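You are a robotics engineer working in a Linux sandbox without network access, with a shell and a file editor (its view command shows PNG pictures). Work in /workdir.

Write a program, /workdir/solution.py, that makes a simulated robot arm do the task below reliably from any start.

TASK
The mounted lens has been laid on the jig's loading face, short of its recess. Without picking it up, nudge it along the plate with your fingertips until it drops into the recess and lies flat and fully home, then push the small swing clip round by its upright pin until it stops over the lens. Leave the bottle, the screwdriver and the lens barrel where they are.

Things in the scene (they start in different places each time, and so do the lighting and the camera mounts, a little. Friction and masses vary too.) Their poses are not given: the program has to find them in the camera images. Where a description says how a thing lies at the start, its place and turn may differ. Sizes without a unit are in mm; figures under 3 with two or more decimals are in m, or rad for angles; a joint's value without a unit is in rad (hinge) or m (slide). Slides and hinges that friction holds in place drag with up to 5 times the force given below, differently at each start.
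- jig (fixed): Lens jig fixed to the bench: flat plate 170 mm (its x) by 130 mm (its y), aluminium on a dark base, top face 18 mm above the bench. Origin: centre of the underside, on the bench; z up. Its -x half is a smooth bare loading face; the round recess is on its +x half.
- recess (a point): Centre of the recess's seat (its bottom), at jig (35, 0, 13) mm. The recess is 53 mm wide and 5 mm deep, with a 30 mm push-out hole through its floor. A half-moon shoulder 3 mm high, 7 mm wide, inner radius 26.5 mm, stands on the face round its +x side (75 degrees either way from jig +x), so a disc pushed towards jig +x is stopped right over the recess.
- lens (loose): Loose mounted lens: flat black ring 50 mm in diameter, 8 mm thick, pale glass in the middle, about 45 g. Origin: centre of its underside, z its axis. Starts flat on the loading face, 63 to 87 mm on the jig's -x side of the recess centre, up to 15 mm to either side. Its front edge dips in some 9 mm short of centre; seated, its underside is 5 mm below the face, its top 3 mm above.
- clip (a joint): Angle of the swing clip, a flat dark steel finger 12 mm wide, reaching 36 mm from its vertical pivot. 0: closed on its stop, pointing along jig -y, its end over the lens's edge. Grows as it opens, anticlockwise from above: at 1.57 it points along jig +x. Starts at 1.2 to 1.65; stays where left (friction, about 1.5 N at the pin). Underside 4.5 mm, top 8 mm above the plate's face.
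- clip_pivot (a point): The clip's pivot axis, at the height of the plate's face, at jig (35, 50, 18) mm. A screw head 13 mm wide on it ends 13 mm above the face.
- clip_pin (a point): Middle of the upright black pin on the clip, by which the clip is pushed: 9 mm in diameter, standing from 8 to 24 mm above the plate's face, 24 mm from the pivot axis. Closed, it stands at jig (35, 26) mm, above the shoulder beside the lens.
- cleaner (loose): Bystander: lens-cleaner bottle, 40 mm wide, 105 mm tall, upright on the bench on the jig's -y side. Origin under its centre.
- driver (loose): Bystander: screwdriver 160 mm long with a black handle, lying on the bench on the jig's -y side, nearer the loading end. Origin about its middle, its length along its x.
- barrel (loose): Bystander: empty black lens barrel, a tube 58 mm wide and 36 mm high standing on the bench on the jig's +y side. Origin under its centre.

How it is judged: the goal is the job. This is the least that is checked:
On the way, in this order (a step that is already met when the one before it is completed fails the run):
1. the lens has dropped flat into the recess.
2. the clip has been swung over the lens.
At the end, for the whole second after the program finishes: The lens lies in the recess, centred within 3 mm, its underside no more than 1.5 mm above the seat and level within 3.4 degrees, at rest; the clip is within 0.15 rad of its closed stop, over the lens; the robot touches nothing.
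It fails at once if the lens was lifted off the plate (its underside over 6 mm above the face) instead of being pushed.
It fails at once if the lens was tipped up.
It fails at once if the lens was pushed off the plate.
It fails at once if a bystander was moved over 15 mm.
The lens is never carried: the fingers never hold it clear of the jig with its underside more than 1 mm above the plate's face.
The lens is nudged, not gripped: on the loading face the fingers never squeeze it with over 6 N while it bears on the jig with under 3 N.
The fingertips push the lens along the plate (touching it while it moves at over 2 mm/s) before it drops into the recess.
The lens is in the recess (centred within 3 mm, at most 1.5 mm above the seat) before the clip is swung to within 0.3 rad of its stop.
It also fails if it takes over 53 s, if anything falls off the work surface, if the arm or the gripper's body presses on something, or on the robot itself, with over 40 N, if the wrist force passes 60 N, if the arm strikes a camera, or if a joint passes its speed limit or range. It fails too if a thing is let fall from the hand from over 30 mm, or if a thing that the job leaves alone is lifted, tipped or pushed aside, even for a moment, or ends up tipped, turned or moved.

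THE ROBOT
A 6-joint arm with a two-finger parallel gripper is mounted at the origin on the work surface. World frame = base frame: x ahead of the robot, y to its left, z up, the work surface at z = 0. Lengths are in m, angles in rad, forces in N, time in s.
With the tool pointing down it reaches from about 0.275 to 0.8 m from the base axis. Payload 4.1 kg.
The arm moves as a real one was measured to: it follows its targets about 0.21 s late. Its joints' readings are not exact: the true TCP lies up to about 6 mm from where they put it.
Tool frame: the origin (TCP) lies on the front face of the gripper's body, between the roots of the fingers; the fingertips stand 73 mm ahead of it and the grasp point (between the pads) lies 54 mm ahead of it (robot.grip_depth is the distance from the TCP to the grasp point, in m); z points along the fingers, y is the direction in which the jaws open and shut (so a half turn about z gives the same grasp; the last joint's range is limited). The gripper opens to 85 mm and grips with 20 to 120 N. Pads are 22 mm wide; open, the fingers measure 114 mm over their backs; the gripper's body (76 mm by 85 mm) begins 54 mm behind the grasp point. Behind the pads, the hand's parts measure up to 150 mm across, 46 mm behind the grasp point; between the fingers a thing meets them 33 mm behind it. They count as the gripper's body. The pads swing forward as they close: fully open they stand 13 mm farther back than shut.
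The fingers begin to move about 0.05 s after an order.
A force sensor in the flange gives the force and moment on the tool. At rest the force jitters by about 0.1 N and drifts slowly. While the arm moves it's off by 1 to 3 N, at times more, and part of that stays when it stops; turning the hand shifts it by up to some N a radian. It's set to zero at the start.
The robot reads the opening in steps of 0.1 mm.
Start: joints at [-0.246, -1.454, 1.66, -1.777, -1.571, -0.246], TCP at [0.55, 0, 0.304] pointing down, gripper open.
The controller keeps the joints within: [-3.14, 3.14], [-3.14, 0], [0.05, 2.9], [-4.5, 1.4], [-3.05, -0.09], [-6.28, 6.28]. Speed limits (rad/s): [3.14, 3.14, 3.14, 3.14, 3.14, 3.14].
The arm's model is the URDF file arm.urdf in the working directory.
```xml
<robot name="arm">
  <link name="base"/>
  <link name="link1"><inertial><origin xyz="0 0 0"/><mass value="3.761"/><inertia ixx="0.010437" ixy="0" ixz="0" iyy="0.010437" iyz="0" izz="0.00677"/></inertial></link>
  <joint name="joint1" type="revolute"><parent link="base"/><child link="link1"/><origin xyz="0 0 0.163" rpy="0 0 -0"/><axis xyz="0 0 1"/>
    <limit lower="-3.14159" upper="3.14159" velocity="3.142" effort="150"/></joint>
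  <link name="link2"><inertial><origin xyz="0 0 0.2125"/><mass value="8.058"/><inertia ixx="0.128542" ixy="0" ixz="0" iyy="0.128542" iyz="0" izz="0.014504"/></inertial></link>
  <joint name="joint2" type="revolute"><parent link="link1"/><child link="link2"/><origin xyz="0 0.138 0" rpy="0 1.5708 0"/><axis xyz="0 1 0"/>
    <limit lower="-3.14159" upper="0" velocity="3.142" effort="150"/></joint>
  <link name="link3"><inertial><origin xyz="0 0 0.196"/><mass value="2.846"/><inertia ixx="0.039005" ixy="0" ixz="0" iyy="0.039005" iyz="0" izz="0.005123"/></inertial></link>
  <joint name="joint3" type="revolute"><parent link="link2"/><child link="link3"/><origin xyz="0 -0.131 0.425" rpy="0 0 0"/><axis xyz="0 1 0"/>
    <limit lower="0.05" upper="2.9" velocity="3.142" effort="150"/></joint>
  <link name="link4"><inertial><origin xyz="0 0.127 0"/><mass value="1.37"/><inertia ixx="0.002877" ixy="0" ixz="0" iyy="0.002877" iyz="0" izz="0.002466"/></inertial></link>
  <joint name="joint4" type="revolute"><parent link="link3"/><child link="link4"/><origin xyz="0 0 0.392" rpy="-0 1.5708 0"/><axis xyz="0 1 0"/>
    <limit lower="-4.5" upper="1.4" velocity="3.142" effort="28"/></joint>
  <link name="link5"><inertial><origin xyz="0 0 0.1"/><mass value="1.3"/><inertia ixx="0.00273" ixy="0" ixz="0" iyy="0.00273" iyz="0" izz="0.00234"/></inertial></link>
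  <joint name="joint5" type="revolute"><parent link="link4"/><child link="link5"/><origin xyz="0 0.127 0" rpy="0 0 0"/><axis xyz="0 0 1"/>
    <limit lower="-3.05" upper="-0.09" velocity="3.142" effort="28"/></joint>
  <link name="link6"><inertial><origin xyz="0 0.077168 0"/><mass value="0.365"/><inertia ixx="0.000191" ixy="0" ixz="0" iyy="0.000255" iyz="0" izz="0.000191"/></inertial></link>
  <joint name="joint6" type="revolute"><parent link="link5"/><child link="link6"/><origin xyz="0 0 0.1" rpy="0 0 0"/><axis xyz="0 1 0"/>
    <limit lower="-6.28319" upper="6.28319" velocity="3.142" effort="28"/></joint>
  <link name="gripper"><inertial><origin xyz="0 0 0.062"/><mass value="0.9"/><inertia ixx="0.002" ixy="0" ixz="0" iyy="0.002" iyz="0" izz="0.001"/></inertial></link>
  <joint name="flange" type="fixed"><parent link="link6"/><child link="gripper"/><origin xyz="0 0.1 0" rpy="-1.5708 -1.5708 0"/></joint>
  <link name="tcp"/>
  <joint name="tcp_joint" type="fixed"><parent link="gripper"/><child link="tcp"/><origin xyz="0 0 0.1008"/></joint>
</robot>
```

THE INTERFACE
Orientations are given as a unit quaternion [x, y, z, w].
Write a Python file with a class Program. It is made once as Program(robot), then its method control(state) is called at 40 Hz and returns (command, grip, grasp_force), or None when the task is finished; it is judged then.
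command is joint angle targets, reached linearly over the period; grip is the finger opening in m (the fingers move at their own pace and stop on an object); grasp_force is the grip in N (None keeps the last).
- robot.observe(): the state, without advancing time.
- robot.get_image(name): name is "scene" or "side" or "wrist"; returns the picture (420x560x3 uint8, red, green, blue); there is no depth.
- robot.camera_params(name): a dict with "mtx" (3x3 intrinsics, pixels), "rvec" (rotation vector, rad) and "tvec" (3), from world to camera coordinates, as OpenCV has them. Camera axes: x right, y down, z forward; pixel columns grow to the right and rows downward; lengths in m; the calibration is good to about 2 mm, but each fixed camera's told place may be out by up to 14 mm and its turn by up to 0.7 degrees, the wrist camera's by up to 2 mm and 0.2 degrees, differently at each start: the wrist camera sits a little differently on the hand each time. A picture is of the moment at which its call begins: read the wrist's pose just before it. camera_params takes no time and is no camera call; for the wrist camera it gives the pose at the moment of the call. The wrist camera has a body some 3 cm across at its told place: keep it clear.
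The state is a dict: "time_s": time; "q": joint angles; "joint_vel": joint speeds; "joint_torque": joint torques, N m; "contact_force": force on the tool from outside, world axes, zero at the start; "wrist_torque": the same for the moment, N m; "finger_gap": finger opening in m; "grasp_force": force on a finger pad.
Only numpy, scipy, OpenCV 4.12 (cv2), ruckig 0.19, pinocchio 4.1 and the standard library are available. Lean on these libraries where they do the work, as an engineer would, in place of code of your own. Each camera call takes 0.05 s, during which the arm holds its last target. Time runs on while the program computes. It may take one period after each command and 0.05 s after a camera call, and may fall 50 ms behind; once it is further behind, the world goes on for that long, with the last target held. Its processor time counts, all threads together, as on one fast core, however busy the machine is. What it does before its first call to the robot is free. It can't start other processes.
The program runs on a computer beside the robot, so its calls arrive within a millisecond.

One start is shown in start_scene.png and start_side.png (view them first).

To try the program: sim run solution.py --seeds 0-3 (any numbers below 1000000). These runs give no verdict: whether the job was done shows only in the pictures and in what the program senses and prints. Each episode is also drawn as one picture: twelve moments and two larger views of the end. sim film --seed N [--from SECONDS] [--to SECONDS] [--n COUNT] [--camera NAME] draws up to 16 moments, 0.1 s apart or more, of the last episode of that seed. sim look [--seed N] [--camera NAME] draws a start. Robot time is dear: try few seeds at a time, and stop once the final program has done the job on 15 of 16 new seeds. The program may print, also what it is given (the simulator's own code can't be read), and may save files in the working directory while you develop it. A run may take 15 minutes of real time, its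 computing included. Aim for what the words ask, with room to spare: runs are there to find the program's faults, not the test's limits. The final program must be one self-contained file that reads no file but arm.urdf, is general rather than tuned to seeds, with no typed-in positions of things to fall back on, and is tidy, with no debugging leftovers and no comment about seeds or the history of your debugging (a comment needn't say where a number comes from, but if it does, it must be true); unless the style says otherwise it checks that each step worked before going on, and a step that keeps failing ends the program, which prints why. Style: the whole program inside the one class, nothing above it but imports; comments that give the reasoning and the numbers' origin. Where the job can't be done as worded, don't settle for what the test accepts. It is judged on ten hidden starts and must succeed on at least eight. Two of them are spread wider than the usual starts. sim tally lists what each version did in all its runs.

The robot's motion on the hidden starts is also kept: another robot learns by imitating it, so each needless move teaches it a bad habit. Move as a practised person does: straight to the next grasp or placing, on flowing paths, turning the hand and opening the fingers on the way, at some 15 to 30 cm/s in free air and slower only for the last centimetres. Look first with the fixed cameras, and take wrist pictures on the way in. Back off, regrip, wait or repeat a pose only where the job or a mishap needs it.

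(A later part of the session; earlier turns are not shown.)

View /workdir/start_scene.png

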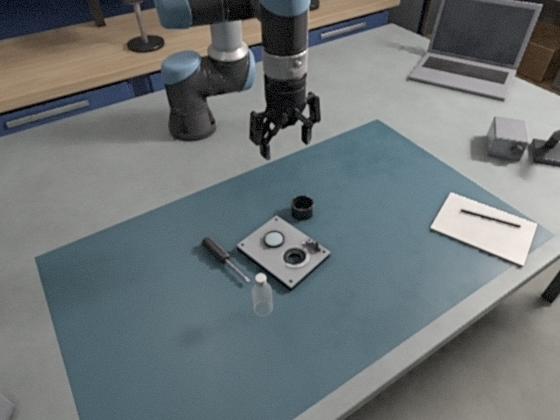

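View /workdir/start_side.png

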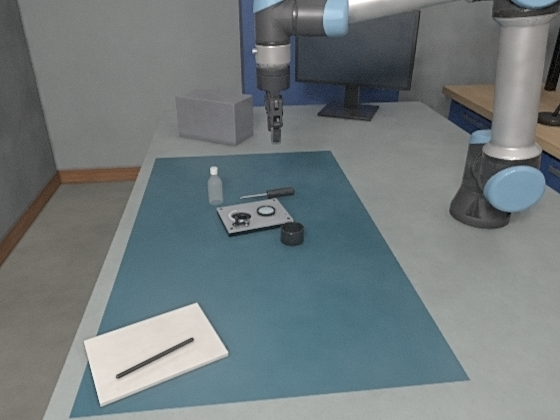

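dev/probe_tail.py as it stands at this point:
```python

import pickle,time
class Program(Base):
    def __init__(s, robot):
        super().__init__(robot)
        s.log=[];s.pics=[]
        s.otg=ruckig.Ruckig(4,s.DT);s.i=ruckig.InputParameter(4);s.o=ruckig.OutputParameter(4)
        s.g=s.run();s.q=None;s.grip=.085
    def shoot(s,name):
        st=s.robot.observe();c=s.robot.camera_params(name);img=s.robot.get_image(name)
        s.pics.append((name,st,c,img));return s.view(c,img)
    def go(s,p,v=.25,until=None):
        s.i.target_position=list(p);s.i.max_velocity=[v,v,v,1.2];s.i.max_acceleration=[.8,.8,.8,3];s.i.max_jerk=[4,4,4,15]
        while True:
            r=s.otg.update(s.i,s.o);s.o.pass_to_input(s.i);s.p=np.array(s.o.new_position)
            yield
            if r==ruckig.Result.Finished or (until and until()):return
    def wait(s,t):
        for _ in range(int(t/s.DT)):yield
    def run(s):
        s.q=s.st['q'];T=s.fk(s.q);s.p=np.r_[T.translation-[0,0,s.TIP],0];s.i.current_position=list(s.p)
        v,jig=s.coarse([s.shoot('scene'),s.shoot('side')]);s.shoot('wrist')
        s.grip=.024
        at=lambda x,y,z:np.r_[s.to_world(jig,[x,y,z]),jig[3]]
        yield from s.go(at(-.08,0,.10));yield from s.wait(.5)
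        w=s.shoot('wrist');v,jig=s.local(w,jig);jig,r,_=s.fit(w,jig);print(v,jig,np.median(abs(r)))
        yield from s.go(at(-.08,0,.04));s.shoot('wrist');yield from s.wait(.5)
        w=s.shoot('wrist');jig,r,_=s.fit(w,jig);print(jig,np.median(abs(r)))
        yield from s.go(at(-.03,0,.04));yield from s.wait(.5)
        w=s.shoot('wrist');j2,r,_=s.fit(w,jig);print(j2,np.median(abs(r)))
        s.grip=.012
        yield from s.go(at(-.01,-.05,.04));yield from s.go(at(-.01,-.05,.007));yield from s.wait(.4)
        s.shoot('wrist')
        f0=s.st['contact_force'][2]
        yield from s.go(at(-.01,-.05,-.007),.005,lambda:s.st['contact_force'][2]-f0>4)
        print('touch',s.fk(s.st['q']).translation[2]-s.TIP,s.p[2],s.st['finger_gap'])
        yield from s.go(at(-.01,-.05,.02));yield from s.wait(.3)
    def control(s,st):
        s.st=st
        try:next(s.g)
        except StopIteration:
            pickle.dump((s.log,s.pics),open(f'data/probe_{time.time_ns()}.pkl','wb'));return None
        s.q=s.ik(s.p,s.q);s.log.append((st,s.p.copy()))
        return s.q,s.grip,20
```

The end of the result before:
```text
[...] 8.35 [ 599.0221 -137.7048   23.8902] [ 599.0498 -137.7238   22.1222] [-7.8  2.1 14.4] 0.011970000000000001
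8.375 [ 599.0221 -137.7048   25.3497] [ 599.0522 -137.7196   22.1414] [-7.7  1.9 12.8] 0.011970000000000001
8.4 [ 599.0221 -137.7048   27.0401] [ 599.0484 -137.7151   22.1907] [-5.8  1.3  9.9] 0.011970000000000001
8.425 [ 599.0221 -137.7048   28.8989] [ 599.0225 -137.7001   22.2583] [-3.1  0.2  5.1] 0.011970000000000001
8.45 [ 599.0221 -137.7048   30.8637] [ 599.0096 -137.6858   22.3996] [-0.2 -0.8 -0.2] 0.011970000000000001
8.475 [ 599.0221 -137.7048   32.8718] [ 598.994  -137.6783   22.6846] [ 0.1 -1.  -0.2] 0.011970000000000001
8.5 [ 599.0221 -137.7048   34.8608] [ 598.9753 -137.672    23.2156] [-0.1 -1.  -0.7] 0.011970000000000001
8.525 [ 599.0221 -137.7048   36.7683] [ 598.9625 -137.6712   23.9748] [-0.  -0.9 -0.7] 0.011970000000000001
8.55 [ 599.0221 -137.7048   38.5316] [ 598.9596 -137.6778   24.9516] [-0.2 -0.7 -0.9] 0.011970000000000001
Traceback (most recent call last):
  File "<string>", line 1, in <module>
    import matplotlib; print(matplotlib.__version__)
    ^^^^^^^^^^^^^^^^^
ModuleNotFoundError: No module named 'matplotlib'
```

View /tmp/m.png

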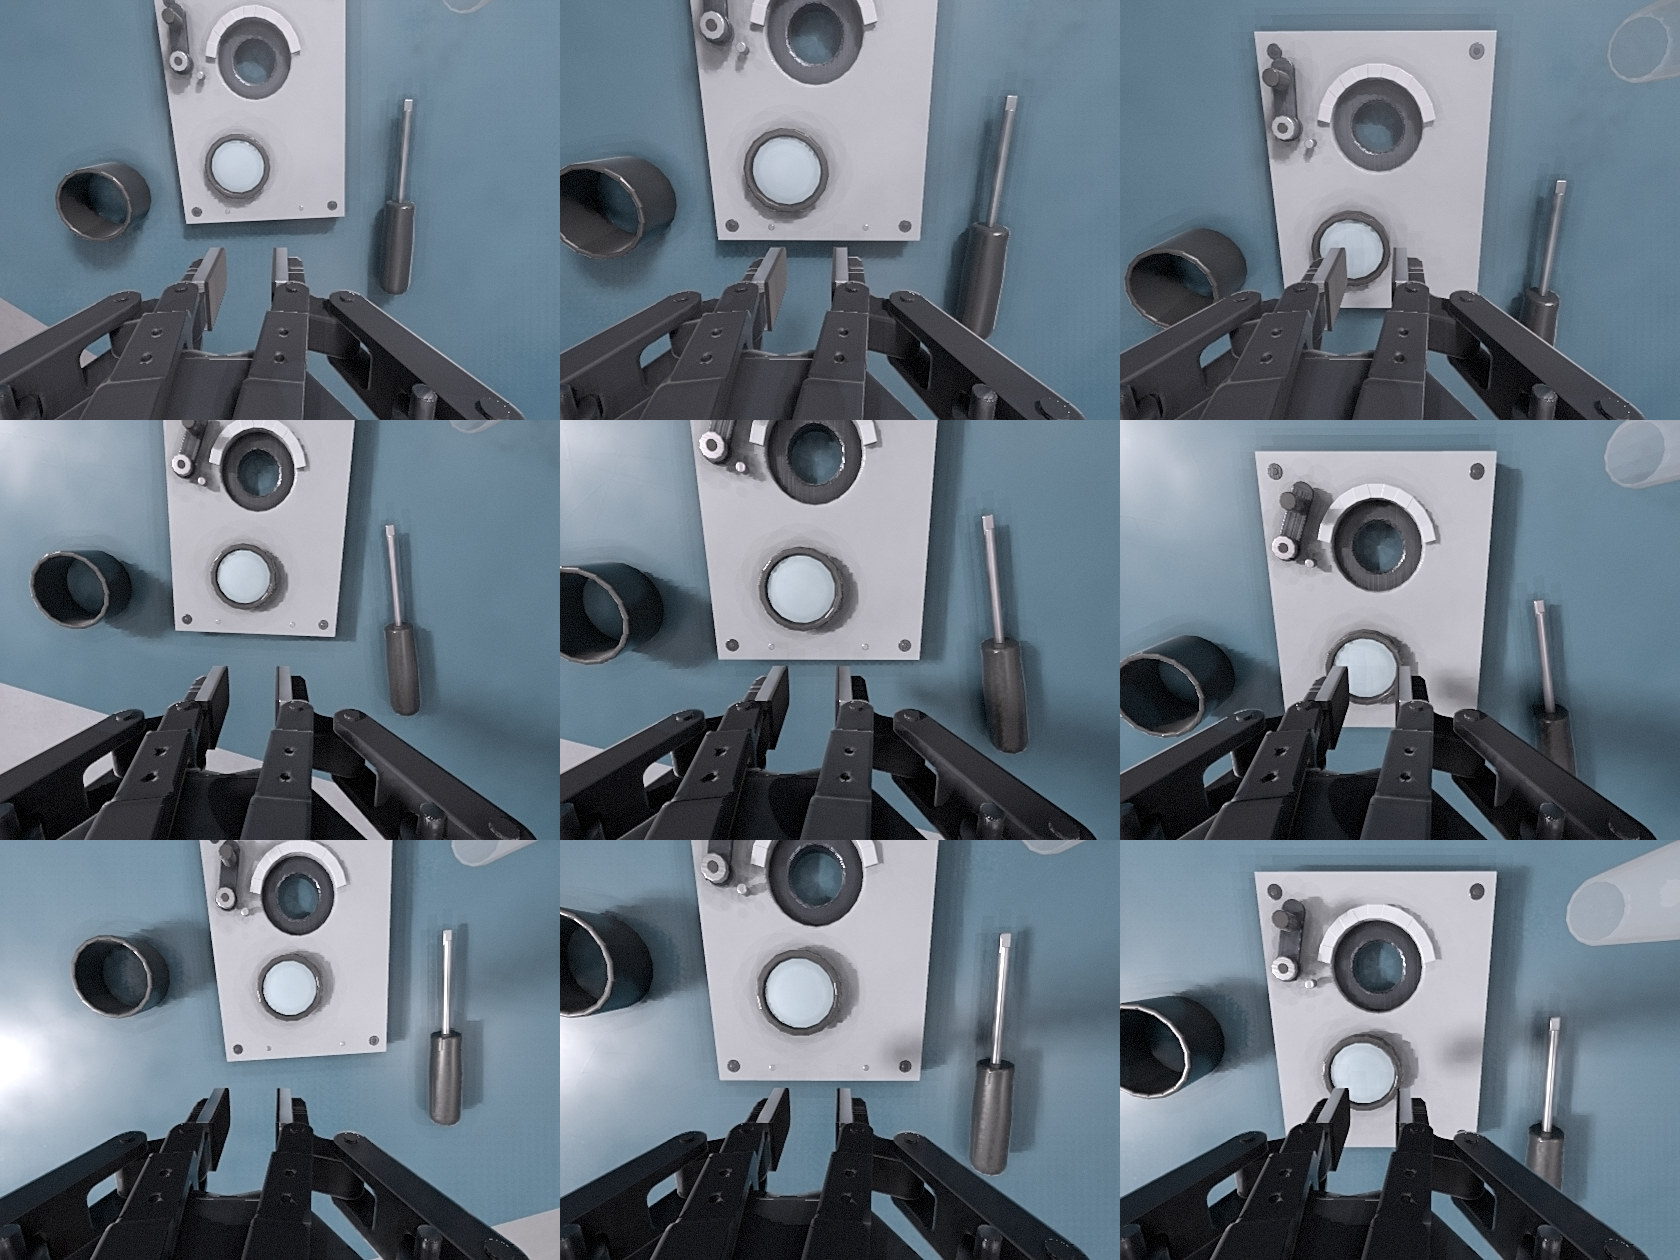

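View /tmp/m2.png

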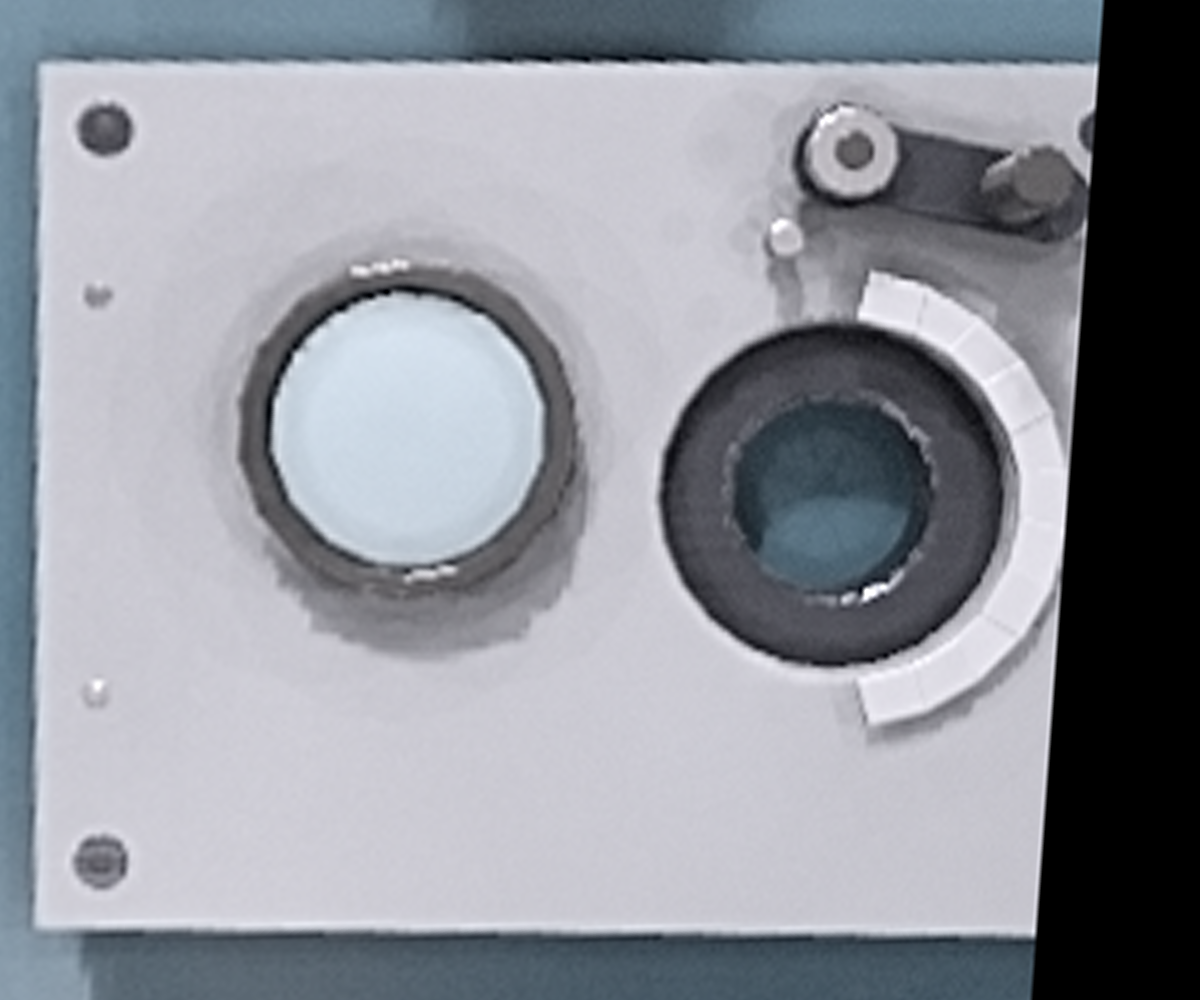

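```bash
cd /workdir; cat > solution.py <<'E'
import cv2
import numpy as np
import pinocchio as pin
import ruckig
from scipy.optimize import least_squares


class Program:
    """Nudges the lens into the jig's recess, then swings the clip over it.

    The hand points down throughout and keeps its fingers a little apart. The front edges of the
    two pads then form a notch that centres the round lens as it is pushed, and afterwards the
    clip's pin fits between the pads, where the inside of one pad pushes it round.

    The fixed cameras say roughly where the jig is; all that needs accuracy is measured by the
    wrist camera close to the work, where the errors of the arm's joint readings cancel.

    Frames. A jig pose is (x, y, z, yaw) of the centre of the plate's face, so heights in the jig
    frame are above that face. The hand frame has its origin between the fingertips, x towards
    the wrist camera, y to the left and z up. Units are m, rad, N and s.
    """

    DT = 0.025

    # Sizes from the task's description.
    FACE = 0.018
    PLATE_HALF = (0.085, 0.065)
    RECESS = np.array([0.035, 0.0, 0.0])
    RECESS_RADIUS, RECESS_DEPTH = 0.0265, 0.005
    LENS_RADIUS, LENS_THICK = 0.025, 0.008
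    LENS_START = np.array([-0.040, 0.0, 0.0])       # middle of its range of starts
    PIVOT = np.array([0.035, 0.050, 0.0])
    CLIP_LENGTH, CLIP_HALF_WIDTH, CLIP_TOP = 0.036, 0.006, 0.008
    PIN_ARM, PIN_RADIUS, PIN_TOP = 0.024, 0.0045, 0.024
    TIP, PAD_HALF_WIDTH = 0.073, 0.011
    GLASS_RADIUS = 0.0205                           # measured in wrist pictures

    # The pads meet the lens 29 degrees either side of its rear: wide enough to steer it, and
    # far too narrow to wedge or grip it. The same gap leaves 7.5 mm on each side of the pin.
    GAP = 0.024
    GRIP_FORCE = 60.0                               # only holds the gap against the clip's drag
    # Hand-frame places of the lens's centre when it lies in the notch, and of the clip's pivot
    # when the left pad lies flat against the pin.
    NOTCH = np.array([PAD_HALF_WIDTH + np.sqrt(LENS_RADIUS**2 - (GAP / 2)**2), 0.0, 0.0])
    HINGE = np.array([-PIN_ARM, GAP / 2 - PIN_RADIUS, 0.0])

    # Fingertip heights. Each lies mid-way in its window, as the wrist camera may sit 2 mm out.
    PUSH_HEIGHT = 0.0025                            # over the plate, under the lens's top
    SWING_HEIGHT = 0.013                            # over the clip, under the pin's top
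    CLEAR_HEIGHT = 0.034                            # over everything on the jig
    STANDOFF = 0.009                                # the fingers come down this far behind the lens
    SLACK = 0.22                                    # and this angle (5 mm) behind the pin

    FREE_SPEED = 0.22
    BUMP = 7.0                                      # well over the sensor's 1 to 3 N error in motion
    TRIES = 3
    CELL, TEMPLATE_SIZE = 0.004, 55                 # grid of the coarse search for the jig

    def __init__(self, robot):
        cv2.setNumThreads(1)
        self.model = pin.buildModelFromUrdf("arm.urdf")
        self.data = self.model.createData()
        self.tcp = self.model.getFrameId("tcp")
        self.templates = self.jig_templates()
        self.outline = self.jig_outline()

        self.robot = robot
        self.state = robot.observe()
        self.q = self.state["q"]
        self.grip = self.state["finger_gap"]
        self.jig = None
        self.clip_angle = None
        self.hand_error = np.zeros(3)               # where the camera sees the hand, less its model

        # The trajectory is that of the HINGE point, so that swinging the clip is a pure turn.
        self.otg = ruckig.Ruckig(4, self.DT)
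        self.motion, self.step = ruckig.InputParameter(4), ruckig.OutputParameter(4)
        self.axes = np.eye(4)                       # the trajectory's axes in the world
        self.target = self.measured_pose()
        self.motion.current_position = self.target
        self.motion.max_acceleration = [0.8, 0.8, 0.8, 4.0]
        self.motion.max_jerk = [5.0, 5.0, 5.0, 20.0]
        self.job = self.run()

    def control(self, state):
        self.state = state
        try:
            next(self.job)
        except StopIteration:
            return None
        self.q = self.joints_for(self.target)
        return self.q, self.grip, self.GRIP_FORCE

    # ------------------------------------------------------------------ the job
    # These are generators: each yield is one control period.

    def run(self):
        try:
            lens = yield from self.approach()
            yield from self.seat_lens(lens)
            yield from self.close_clip()
        except RuntimeError as reason:
            print(f"Stopped: {reason}")
            yield from self.move(self.raised(0.06))
        else:
            print("Done: the lens is seated and the clip is closed over it.")

    def approach(self):
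        """Heads for the loading end and returns the lens's place, seen on the way."""
        for _ in range(self.TRIES):
            self.jig = self.search_jig([self.picture("scene"), self.picture("side")],
                                       corner=(0.15, -0.55), cells=(200, 275))   # the arm's reach
            if self.jig is not None:
                break
            yield
        else:
            raise RuntimeError("the fixed cameras do not show the jig")

        # Ending 50 mm up is safe with the fixed cameras' error; 90 mm short of there the wrist
        # camera has the whole plate in view.
        self.grip = self.GAP
        goal = self.pose(self.NOTCH, self.LENS_START, 0.0, 0.050)
        yield from self.move(goal, until=lambda: self.distance_to(goal) < 0.090)
        for _ in range(self.TRIES):
            view = self.picture("wrist")
            jig = self.search_jig([view], self.jig[:2] - 0.18, (91, 91), near_yaw=self.jig[3])
            yield from self.move(goal, until=lambda: True)
            if jig is not None and self.refine_jig(view, jig, (0.010, 0.004, 0.002)):
                lens = self.find_lens(view)
                if lens is not None:
                    return lens
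            yield from self.move(goal + [0, 0, 0.060, 0])
        raise RuntimeError("the wrist camera does not show the jig with the lens on it")

    def seat_lens(self, lens):
        height = self.PUSH_HEIGHT
        heading = 0.0
        for _ in range(self.TRIES):
            # Close to the recess, the bearing of its centre is too noisy to steer by.
            dx, dy, _ = self.RECESS - lens
            if dx > 0.015:
                heading = np.arctan2(dy, dx)
            lens, landed = yield from self.get_behind(lens, heading, height)
            if landed:
                followed = yield from self.push(lens, heading, height)
                if not followed:
                    height -= 0.0015                # the fingers may have passed over it
            else:
                height += 0.0015                    # they may have met the plate

            # Ease back while rising, lest the pads drag the lens up, and look once it is free.
            back = -0.003 * self.axes[:, 0]
            yield from self.move(self.at_height(self.CLEAR_HEIGHT) + back, synced=False,
                                 until=lambda: self.tip_height() > height + 0.002)
            view = self.look()
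            self.clip_angle = self.find_clip(view)
            if self.lens_is_home(view):
                return
            yield from self.move(self.at_height(0.050) - 0.030 * self.axes[:, 0])
            lens = self.find_lens(self.look())
            if lens is None:
                raise RuntimeError("the lens is no longer seen lying on the plate")
        raise RuntimeError("the lens will not drop into the recess")

    def get_behind(self, lens, heading, height):
        """Brings the fingertips down behind the lens, taking a closer look on the way."""
        def behind(z):
            return self.pose(self.NOTCH + [self.STANDOFF, 0, 0], lens, heading, z)

        self.align_axes(self.jig[3] + heading)
        yield from self.move(behind(self.LENS_THICK + 0.006),
                             until=lambda: self.tip_height() < 0.055)
        seen = self.fit_lens(self.look(), lens, self.LENS_THICK)
        if seen is not None:
            lens = seen
        goal = behind(height)
        yield from self.move(goal, speed=(0.1, 0.1, 0.07), synced=False,
                             until=lambda: self.target[2] - goal[2] < 0.012)
        landed = yield from self.move(goal, speed=(0.1, 0.1, 0.04), synced=False, limit=self.BUMP,
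                                      until=lambda: self.tip_height() < height + 0.0035)
        return lens, landed

    def push(self, lens, heading, height):
        """Slides the lens over the recess. Returns whether it came along in the notch."""
        def home():
            # It drops 1.5 mm short of centre and meets the wall 1.5 mm past it.
            return self.pose(self.NOTCH - [0.0005, 0, 0], self.RECESS, heading, height)

        def left(pose):
            return (home() - pose) @ self.axes[:, 0]

        fast, slow = (0.060, 0.02, 0.04), (0.020, 0.02, 0.04)
        if np.linalg.norm(self.RECESS - lens) > 0.045:
            # While the lens still lies flat in the notch it shows where the fingers really are,
            # which takes the wrist camera's mounting error out of the rest of the job.
            if not (yield from self.move(home(), speed=fast, synced=False, limit=self.BUMP,
                                         until=lambda: left(self.measured_pose()) < 0.034)):
                return True
            hand = self.measured_pose()
            view = self.look()
            expected = self.in_jig(self.hand_point(hand, self.NOTCH + self.hand_error))
            seen = self.fit_lens(view, expected, self.LENS_THICK)
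            if seen is None:
                return False
            self.hand_error += (seen - expected) * [1, 1, 0] @ self.turn(hand[3] - self.jig[3])
            if not (yield from self.move(home(), speed=fast, synced=False, limit=self.BUMP,
                                         until=lambda: left(self.target) < 0.013)):
                return True
        # Slowly from where its front edge dips in, 9 mm short.
        yield from self.move(home(), speed=slow, synced=False, limit=self.BUMP,
                             until=lambda: left(self.measured_pose()) < 0.0007)
        return True

    def close_clip(self):
        for _ in range(self.TRIES):
            if self.clip_angle is None:
                yield from self.move(self.pose(self.NOTCH, self.RECESS, 0.0, 0.060))
                self.clip_angle = self.find_clip(self.look())
                continue
            if (yield from self.straddle_pin()):
                yield from self.swing()

            # Turn off the pin while rising, and look as soon as the fingers uncover the clip.
            goal = self.at_height(0.085)
            goal[3] = self.measured_pose()[3] + self.SLACK / 2
            yield from self.move(goal, synced=False, until=lambda: self.tip_height() > 0.080)
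            view = self.look()
            self.clip_angle = self.find_clip(view)
            if self.clip_angle is not None and self.clip_angle < 0.10:
                if not self.lens_is_home(view):
                    raise RuntimeError("the clip is closed, but the lens is not seen seated")
                return
        raise RuntimeError("the clip is not seen to close")

    def at_clip(self, angle, height):
        """The pose in which the left pad touches the pin of a clip at this angle."""
        return self.pose(self.HINGE, self.PIVOT, angle - np.pi / 2, height)

    def straddle_pin(self):
        """Arcs over the pin and comes down with it between the pads."""
        angle = self.clip_angle + self.SLACK
        over = self.at_clip(angle, self.CLEAR_HEIGHT)
        yield from self.move(over, synced=False, until=lambda: self.distance_to(over) < 0.016)
        return (yield from self.move(
            self.at_clip(angle, self.SWING_HEIGHT), speed=(0.2, 0.2, 0.06), synced=False,
            limit=self.BUMP, until=lambda: self.tip_height() < self.SWING_HEIGHT + 0.006))

    def swing(self):
        """Turns the hand about the pivot, so the pad stays square to the pin and does not slip."""
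        def angle():
            return self.target[3] - self.jig[3] + np.pi / 2

        # The goal lies 3 mm past the stop, which is felt as a rise over the clip's drag of up
        # to 7.5 N. The last part is slow because the arm runs on for 0.2 s after that.
        goal = self.at_clip(-0.125, self.SWING_HEIGHT)
        if (yield from self.move(goal, turn_rate=1.2, synced=False, limit=20.0,
                                 until=lambda: angle() < 0.35)):
            yield from self.move(goal, turn_rate=0.3, synced=False, limit=20.0,
                                 until=lambda: angle() < 0.15)
            yield from self.move(goal, turn_rate=0.3, synced=False, limit=4.0,
                                 until=lambda: self.measured_pose()[3] - goal[3] < 0.02)

    # ------------------------------------------------------------------ motion

    def move(self, goal, speed=FREE_SPEED, turn_rate=1.2, synced=True, limit=None, until=None):
        """Moves towards a pose from whatever motion is under way, so that moves flow together.

        Ends when until() holds, by default when the arm has arrived. Returns False if the force
        on the hand changed by more than limit first. Synced moves are straight; in the others
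        each axis takes its own pace, which rounds a corner.
        """
        self.motion.target_position = goal @ self.axes
        self.motion.max_velocity = [*np.broadcast_to(speed, 3), turn_rate]
        self.motion.synchronization = (ruckig.Synchronization.Phase if synced
                                       else ruckig.Synchronization.No)
        until = until or (lambda: self.distance_to(goal) < 0.002)
        force = self.state["contact_force"]
        overdue = 0.0
        while overdue < 0.6:                        # three times the arm's lag
            if self.otg.update(self.motion, self.step) == ruckig.Result.Finished:
                overdue += self.DT
            self.step.pass_to_input(self.motion)
            self.target = self.axes @ self.step.new_position
            yield
            if limit and np.linalg.norm(self.state["contact_force"] - force) > limit:
                return False
            if until():
                break
        return True

    def align_axes(self, yaw):
        """Turns the trajectory's x axis to a heading, keeping the motion as it is."""
        axes = np.eye(4)
        axes[:3, :3] = self.turn(yaw)
        for name in ("current_position", "current_velocity", "current_acceleration"):
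            setattr(self.motion, name, axes.T @ self.axes @ getattr(self.motion, name))
        self.axes = axes

    def pose(self, on_hand, on_jig, heading, height):
        """The pose that holds a point of the hand above a point of the jig."""
        yaw = self.jig[3] + heading
        place = self.in_world(self.jig, [*on_jig[:2], height])
        return np.r_[place + self.turn(yaw) @ (self.HINGE - on_hand - self.hand_error), yaw]

    def hand_point(self, pose, on_hand):
        return self.in_world(pose, on_hand - self.HINGE)

    def at_height(self, height):
        pose = self.target.copy()
        pose[2] = self.jig[2] + height
        return pose

    def raised(self, rise):
        return self.target + [0, 0, rise, 0]

    def measured_pose(self):
        tcp = self.tcp_pose(self.state["q"])
        yaw = np.arctan2(tcp.rotation[1, 0], tcp.rotation[0, 0])
        near = self.q[0] - self.q[5]                # the yaw, unwrapped, of a hand pointing down
        yaw += 2 * np.pi * np.round((near - yaw) / (2 * np.pi))
        return np.r_[tcp.translation + self.turn(yaw) @ self.HINGE - [0, 0, self.TIP], yaw]

    def tip_height(self):
        return self.measured_pose()[2] - self.jig[2]

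    def distance_to(self, goal):
        return np.linalg.norm((goal - self.measured_pose())[:3])

    def tcp_pose(self, q):
        pin.framesForwardKinematics(self.model, self.data, q)
        return self.data.oMf[self.tcp].copy()

    def joints_for(self, pose):
        """Newton steps from the last target, which is never more than a few mm away."""
        goal = pin.SE3(self.turn(pose[3]) @ np.diag([1.0, -1.0, -1.0]),
                       self.hand_point(pose, np.array([0, 0, self.TIP])))
        q = self.q
        for _ in range(3):
            error = pin.log6(self.tcp_pose(q).actInv(goal)).vector
            jacobian = pin.computeFrameJacobian(self.model, self.data, q, self.tcp)
            q = q + np.linalg.solve(jacobian, error)
        return np.clip(q, self.model.lowerPositionLimit, self.model.upperPositionLimit)

    @staticmethod
    def turn(yaw):
        return pin.utils.rotate("z", float(yaw))

    def in_world(self, frame, points):
        return np.asarray(points) @ self.turn(frame[3]).T + frame[:3]

    def in_jig(self, points):
        return (points - self.jig[:3]) @ self.turn(self.jig[3])

    # ------------------------------------------------------------------ seeing

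    def picture(self, name):
        """A view: the projection matrix and the red channel, in which the plate is light and
        the blue-green mat dark."""
        camera = self.robot.camera_params(name)
        red = self.robot.get_image(name)[..., 0].astype(np.float32)
        placing = np.column_stack([cv2.Rodrigues(camera["rvec"])[0], camera["tvec"]])
        return camera["mtx"] @ placing, cv2.GaussianBlur(red, (0, 0), 0.8)

    def look(self):
        """A wrist view, which also brings the jig's pose up to date."""
        view = self.picture("wrist")
        self.refine_jig(view, self.jig, (0.004, 0.002))
        return view

    @staticmethod
    def project(view, points):
        h = points @ view[0][:, :3].T + view[0][:, 3]
        return h[..., :2] / h[..., 2:]

    @staticmethod
    def on_plane(view, pixels, z):
        """The points at world height z that lie behind these pixels."""
        homography = view[0] @ [[1, 0, 0], [0, 1, 0], [0, 0, z], [0, 0, 1]]
        xy = cv2.perspectiveTransform(pixels[None], np.linalg.inv(homography))[0]
        return np.column_stack([xy, np.full(len(xy), z)])

    @staticmethod
    def brightness(view, pixels):
        return cv2.remap(view[1], pixels.astype(np.float32), None, cv2.INTER_LINEAR,
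                         borderMode=cv2.BORDER_REPLICATE)

    @staticmethod
    def unhidden(pixels):
        """Which wrist pixels are inside the picture and above the fingers (from row 245 down)."""
        return ((pixels > 2) & (pixels < [557, 238])).all(-1)

    @staticmethod
    def circle(angles):
        return np.column_stack([np.cos(angles), np.sin(angles), np.zeros(len(angles))])

    def top_view(self, view, frame, corner, cells, cell):
        """The level plane through a frame's origin, resampled on a square grid."""
        grid = np.column_stack([self.turn(frame[3])[:, :2] * cell,
                                self.in_world(frame, [*corner, 0])])
        return cv2.warpPerspective(view[1], view[0] @ np.vstack([grid, [0, 0, 1]]), cells,
                                   flags=cv2.INTER_LINEAR | cv2.WARP_INVERSE_MAP,
                                   borderMode=cv2.BORDER_REPLICATE)

    def jig_templates(self):
        """The jig from above every 10 degrees: a light plate with a dark recess and a dark
        surround. The area where the lens may lie carries no weight."""
        size = self.TEMPLATE_SIZE
        steps = (np.arange(4 * size) - (4 * size - 1) / 2) * self.CELL / 4
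        grid = np.stack(np.meshgrid(steps, steps), axis=-1)
        templates = []
        for yaw in np.radians(np.arange(-180, 180, 10)):
            xy = grid @ self.turn(yaw)[:2, :2]
            outside = (abs(xy) - self.PLATE_HALF).max(-1)
            light = (outside < 0) & (np.linalg.norm(xy - self.RECESS[:2], axis=-1)
                                     > self.RECESS_RADIUS)
            used = (outside < 0.015) & (np.linalg.norm(xy - self.LENS_START[:2], axis=-1) > 0.035)
            template = np.where(used, light - light[used].mean(), 0).astype(np.float32)
            templates.append((yaw, cv2.resize(template, (size, size),
                                              interpolation=cv2.INTER_AREA)))
        return templates

    def search_jig(self, views, corner, cells, near_yaw=None):
        """The jig's rough pose by template matching, or None."""
        plane = np.array([0, 0, self.FACE, 0])
        tops = [self.top_view(view, plane, corner, cells, self.CELL) for view in views]
        best, jig = 0.3, None
        for yaw, template in self.templates:
            if near_yaw is not None:
                if np.cos(yaw - near_yaw) < 0.9:
                    continue
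                yaw = np.unwrap([near_yaw, yaw])[1]
            maps = [cv2.matchTemplate(top, template, cv2.TM_CCOEFF_NORMED) for top in tops]
            if len(maps) > 1:
                # The fixed cameras may disagree by 40 mm, so each peak is widened by half that;
                # a little of the plain score then picks the middle of their overlap.
                maps = [0.85 * cv2.dilate(m, np.ones((11, 11))) + 0.15 * m for m in maps]
            _, score, _, cell = cv2.minMaxLoc(sum(maps) / len(maps))
            if score > best:
                centre = corner + (np.array(cell) + self.TEMPLATE_SIZE // 2) * self.CELL
                best, jig = score, np.r_[centre, self.FACE, yaw]
        return jig

    def jig_outline(self):
        """Points on the plate's edges and on the recess's rim where there is no shoulder, each
        with the normal that leads from the light face into the dark."""
        inward = -self.circle(np.radians(np.arange(85, 276, 7)))
        points, normals = list(self.RECESS - self.RECESS_RADIUS * inward), list(inward)
        for axis in (0, 1):
            across, along = np.eye(3)[axis], np.eye(3)[1 - axis]
            reach = self.PLATE_HALF[1 - axis] - 0.005
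            for normal in (across, -across):
                for s in np.arange(-reach, reach + 0.001, 0.005):
                    points.append(normal * self.PLATE_HALF[axis] + s * along)
                    normals.append(normal)
        return np.array(points), np.array(normals)

    def find_edges(self, view, frame, points, normals, reach):
        """Searches along each normal for the steepest fall in brightness. Returns the pixels of
        the clear edges and a mask of the points they belong to."""
        steps = np.linspace(-reach, reach, 41)
        lines = self.project(view, self.in_world(
            frame, points[:, None] + steps[:, None] * normals[:, None]))
        step_px = np.linalg.norm(lines[:, 1] - lines[:, 0], axis=1)
        fall = -np.gradient(self.brightness(view, lines), axis=1) / step_px[:, None]
        # The centroid of the peak's upper half places the edge to a fraction of a pixel.
        peak, at = fall.max(1), fall.argmax(1)
        near = abs(np.arange(len(steps)) - at[:, None]) * step_px[:, None] < 2.5
        weights = np.maximum(fall - peak[:, None] / 2, 0) * near + 1e-9
        pixels = (lines * weights[..., None]).sum(1) / weights.sum(1)[:, None]
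        clear = (peak > 5) & self.unhidden(lines).all(1)        # grey levels per pixel
        return pixels[clear], clear

    def refine_jig(self, view, jig, reaches):
        """Fits the outline to a wrist view in ever narrower searches and keeps the pose if most
        edges agree. The plate's apparent size gives its height as the arm reckons it."""
        points, normals = self.outline
        for reach in reaches:
            pixels, clear = self.find_edges(view, jig, points, normals, reach)
            if clear.sum() < 40:
                return False

            def misfit(pose):
                seen = (self.on_plane(view, pixels, pose[2]) - pose[:3]) @ self.turn(pose[3])
                return ((seen - points[clear]) * normals[clear]).sum(1) * 1000

            fit = least_squares(misfit, jig, loss="cauchy", f_scale=150 * reach,
                                x_scale=[1, 1, 1, 10], max_nfev=8)
            jig = fit.x
        if np.median(abs(fit.fun)) > 0.5:           # mm
            return False
        self.jig = jig
        return True

    def find_lens(self, view):
        """Searches the plate for a pale disc in a black ring; its jig-frame place, or None."""
        cell, half = 0.001, 26
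        radius = np.hypot(*np.mgrid[-half:half + 1, -half:half + 1]) * cell
        ring = (radius > self.GLASS_RADIUS) & (radius < self.LENS_RADIUS)
        corner = np.array([-0.095, -0.065])
        top = self.top_view(view, self.jig + [0, 0, self.LENS_THICK, 0], corner, (165, 131), cell)
        scores = cv2.matchTemplate(top, (~ring).astype(np.float32), cv2.TM_CCOEFF_NORMED)
        place = corner + (np.array(cv2.minMaxLoc(scores)[3]) + half) * cell
        return self.fit_lens(view, np.r_[place, 0], self.LENS_THICK)

    def fit_lens(self, view, guess, top):
        """Fits a circle to the edge of the glass, taken to be at height top. Returns the
        jig-frame place of its centre, or None."""
        normals = self.circle(np.linspace(0, 2 * np.pi, 64, endpoint=False))
        centre = guess[:2]
        for reach in (0.005, 0.002):
            points = np.r_[centre, top] + self.GLASS_RADIUS * normals
            pixels, _ = self.find_edges(view, self.jig, points, normals, reach)
            if len(pixels) < 24:
                return None
            edge = self.in_jig(self.on_plane(view, pixels, self.jig[2] + top))[:, :2]
            fit = least_squares(lambda c: (np.linalg.norm(edge - c[:2], axis=1) - c[2]) * 1000,
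                                [*centre, self.GLASS_RADIUS], loss="cauchy", f_scale=0.4,
                                max_nfev=12)
            centre, radius = fit.x[:2], fit.x[2]
        if np.median(abs(fit.fun)) > 0.5 or abs(radius - self.GLASS_RADIUS) > 0.0015:
            return None
        return np.r_[centre, 0]

    def lens_is_home(self, view):
        """The recess leaves 1.5 mm of play: a lens within that has nothing left to rest on but
        the seat, and one still on the rim lies farther out."""
        lens = self.fit_lens(view, self.RECESS, self.LENS_THICK - self.RECESS_DEPTH)
        return lens is not None and np.linalg.norm(lens - self.RECESS) < 0.0018

    def find_clip(self, view):
        """The angle at which the clip's outline best parts dark from light, or None."""
        # In the clip's own frame: both sides of the finger, its round end, and the pin's top.
        along = np.arange(0.009, self.CLIP_LENGTH - self.CLIP_HALF_WIDTH, 0.001)
        sides = np.repeat([[0, 1.0, 0], [0, -1.0, 0]], len(along), axis=0)
        end = self.circle(np.linspace(-1.4, 1.4, 12))
        normals = np.vstack([sides, end])
        axis = np.r_[along, along, np.full(len(end), self.CLIP_LENGTH - self.CLIP_HALF_WIDTH)]
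        spine = np.column_stack([axis, np.zeros(len(axis)), np.full(len(axis), self.CLIP_TOP)])
        angles = np.arange(-0.2, 2.0, 0.01)
        turns = np.array([self.turn(angle - np.pi / 2).T for angle in angles])

        def pixels(margin):
            points = spine + (self.CLIP_HALF_WIDTH + margin) * normals
            return self.project(view, self.in_world(self.jig, points @ turns + self.PIVOT))

        inner, outer = pixels(-0.001), pixels(0.001)
        contrast = np.log((self.brightness(view, outer) + 20) / (self.brightness(view, inner) + 20))
        scores = (contrast * self.unhidden(outer)).mean(1)
        return angles[scores.argmax()] if scores.max() > 0.1 else None
E
cat > dev/logtail.py <<'E'


import pickle, time
_P = Program
class _Robot:
    def __init__(s, r): s.r=r; s.pics=[]; s.owner=None
    def observe(s): return s.r.observe()
    def camera_params(s,n): s.c=s.r.camera_params(n); return s.c
    def get_image(s,n):
        img=s.r.get_image(n); o=s.owner
        s.pics.append((n,o.state,s.c,img,None if o.jig is None else o.jig.copy())); return img
class Program(_P):
    TOUCH=False
    def __init__(s, robot):
        r=_Robot(robot); r.owner=s; s.log=[]; super().__init__(r)
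    def say(s,*a): print(f"{s.state['time_s']:.2f}",*a)
    def fit_lens(s,v,g,t):
        r=super().fit_lens(v,g,t); s.say('lens',None if r is None else (r[:2]*1e3).round(1),'guess',(g[:2]*1e3).round(1)); return r
    def find_clip(s,v):
        r=super().find_clip(v); s.say('clip',r if r is None else round(r,2)); return r
    def refine_jig(s,*a):
        r=super().refine_jig(*a); s.say('jig',r,(s.jig*1e3).round(1),'tip',round(s.tip_height()*1e3,1)); return r
    def move(s,*a,**k):
        r=yield from super().move(*a,**k)
        if not r: s.say('force stop',s.state['contact_force'].round(1),'yaw-rel',round(s.measured_pose()[3]-s.jig[3]+np.pi/2,3))
        return r
    def get_behind(s,*a):
        r=yield from super().get_behind(*a); s.jz=s.jig[2]; return r
    def run(s):
        yield from super().run()
        s.say('hand_error',(s.hand_error*1e3).round(1))
        if s.TOUCH:
            h=s.target[3]-s.jig[3]; g=lambda z:s.pose(np.zeros(3),np.array([-.04,0]),h,z)
            yield from s.move(g(.03)); yield from s.move(g(.002))
            yield from s.move(g(-.007),speed=.006,limit=3,until=lambda:False)
            s.say('TOUCH - vision',round((s.measured_pose()[2]-s.jz)*1e3,2))
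            yield from s.move(g(.015))
    def control(s,st):
        r=super().control(st)
        s.log.append((st,s.target.copy(),s.measured_pose(),None if s.jig is None else s.jig.copy()))
        if r is None:
            f=f'data/run_{time.time_ns()//1000000%10**8}.pkl'; pickle.dump((s.log,s.robot.pics),open(f,'wb')); print(f)
        return r
E
cat solution.py dev/logtail.py > dev/t.py; sim run dev/t.py --seeds 1
```

```text
seed 1: ran (10.22 s)
  peaks (forces smoothed over 0.04 s; joint_speed as a share of its limit): {'wrist_N': 18.61, 'joint_speed': 0.37}
  printed:
    0.93 jig True [581.   54.6  23.3 750. ] tip 117.5
    0.93 lens [-39.2  16.9] guess [-40.  17.]
    1.32 jig True [580.8  54.4  23.3 749.3] tip 54.1
    1.32 lens [-39.2  17.2] guess [-39.2  16.9]
    3.30 jig True [581.1  54.8  23.2 750.8] tip 2.6
    3.30 lens [1.1 9. ] guess [2.  7.3]
    4.85 jig True [581.3  54.5  23.6 750. ] tip 5.0
    4.85 clip 1.48
    4.85 lens [34.6  0.2] guess [35.  0.]
    8.00 force stop [-2.6  6.9  0.1] yaw-rel 0.083
    8.88 jig True [583.9  56.2  23.7 749.2] tip 80.4
    8.88 clip -0.05
    8.88 lens [33.9  0.1] guess [35.  0.]
    Done: the lens is seated and the clip is closed over it.
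    8.88 hand_error [-1.3  1.5  0. ]
    data/run_19470127.pkl
seed 1 drawn, picture: /workdir/pics/film_6_1.png
1 run
```

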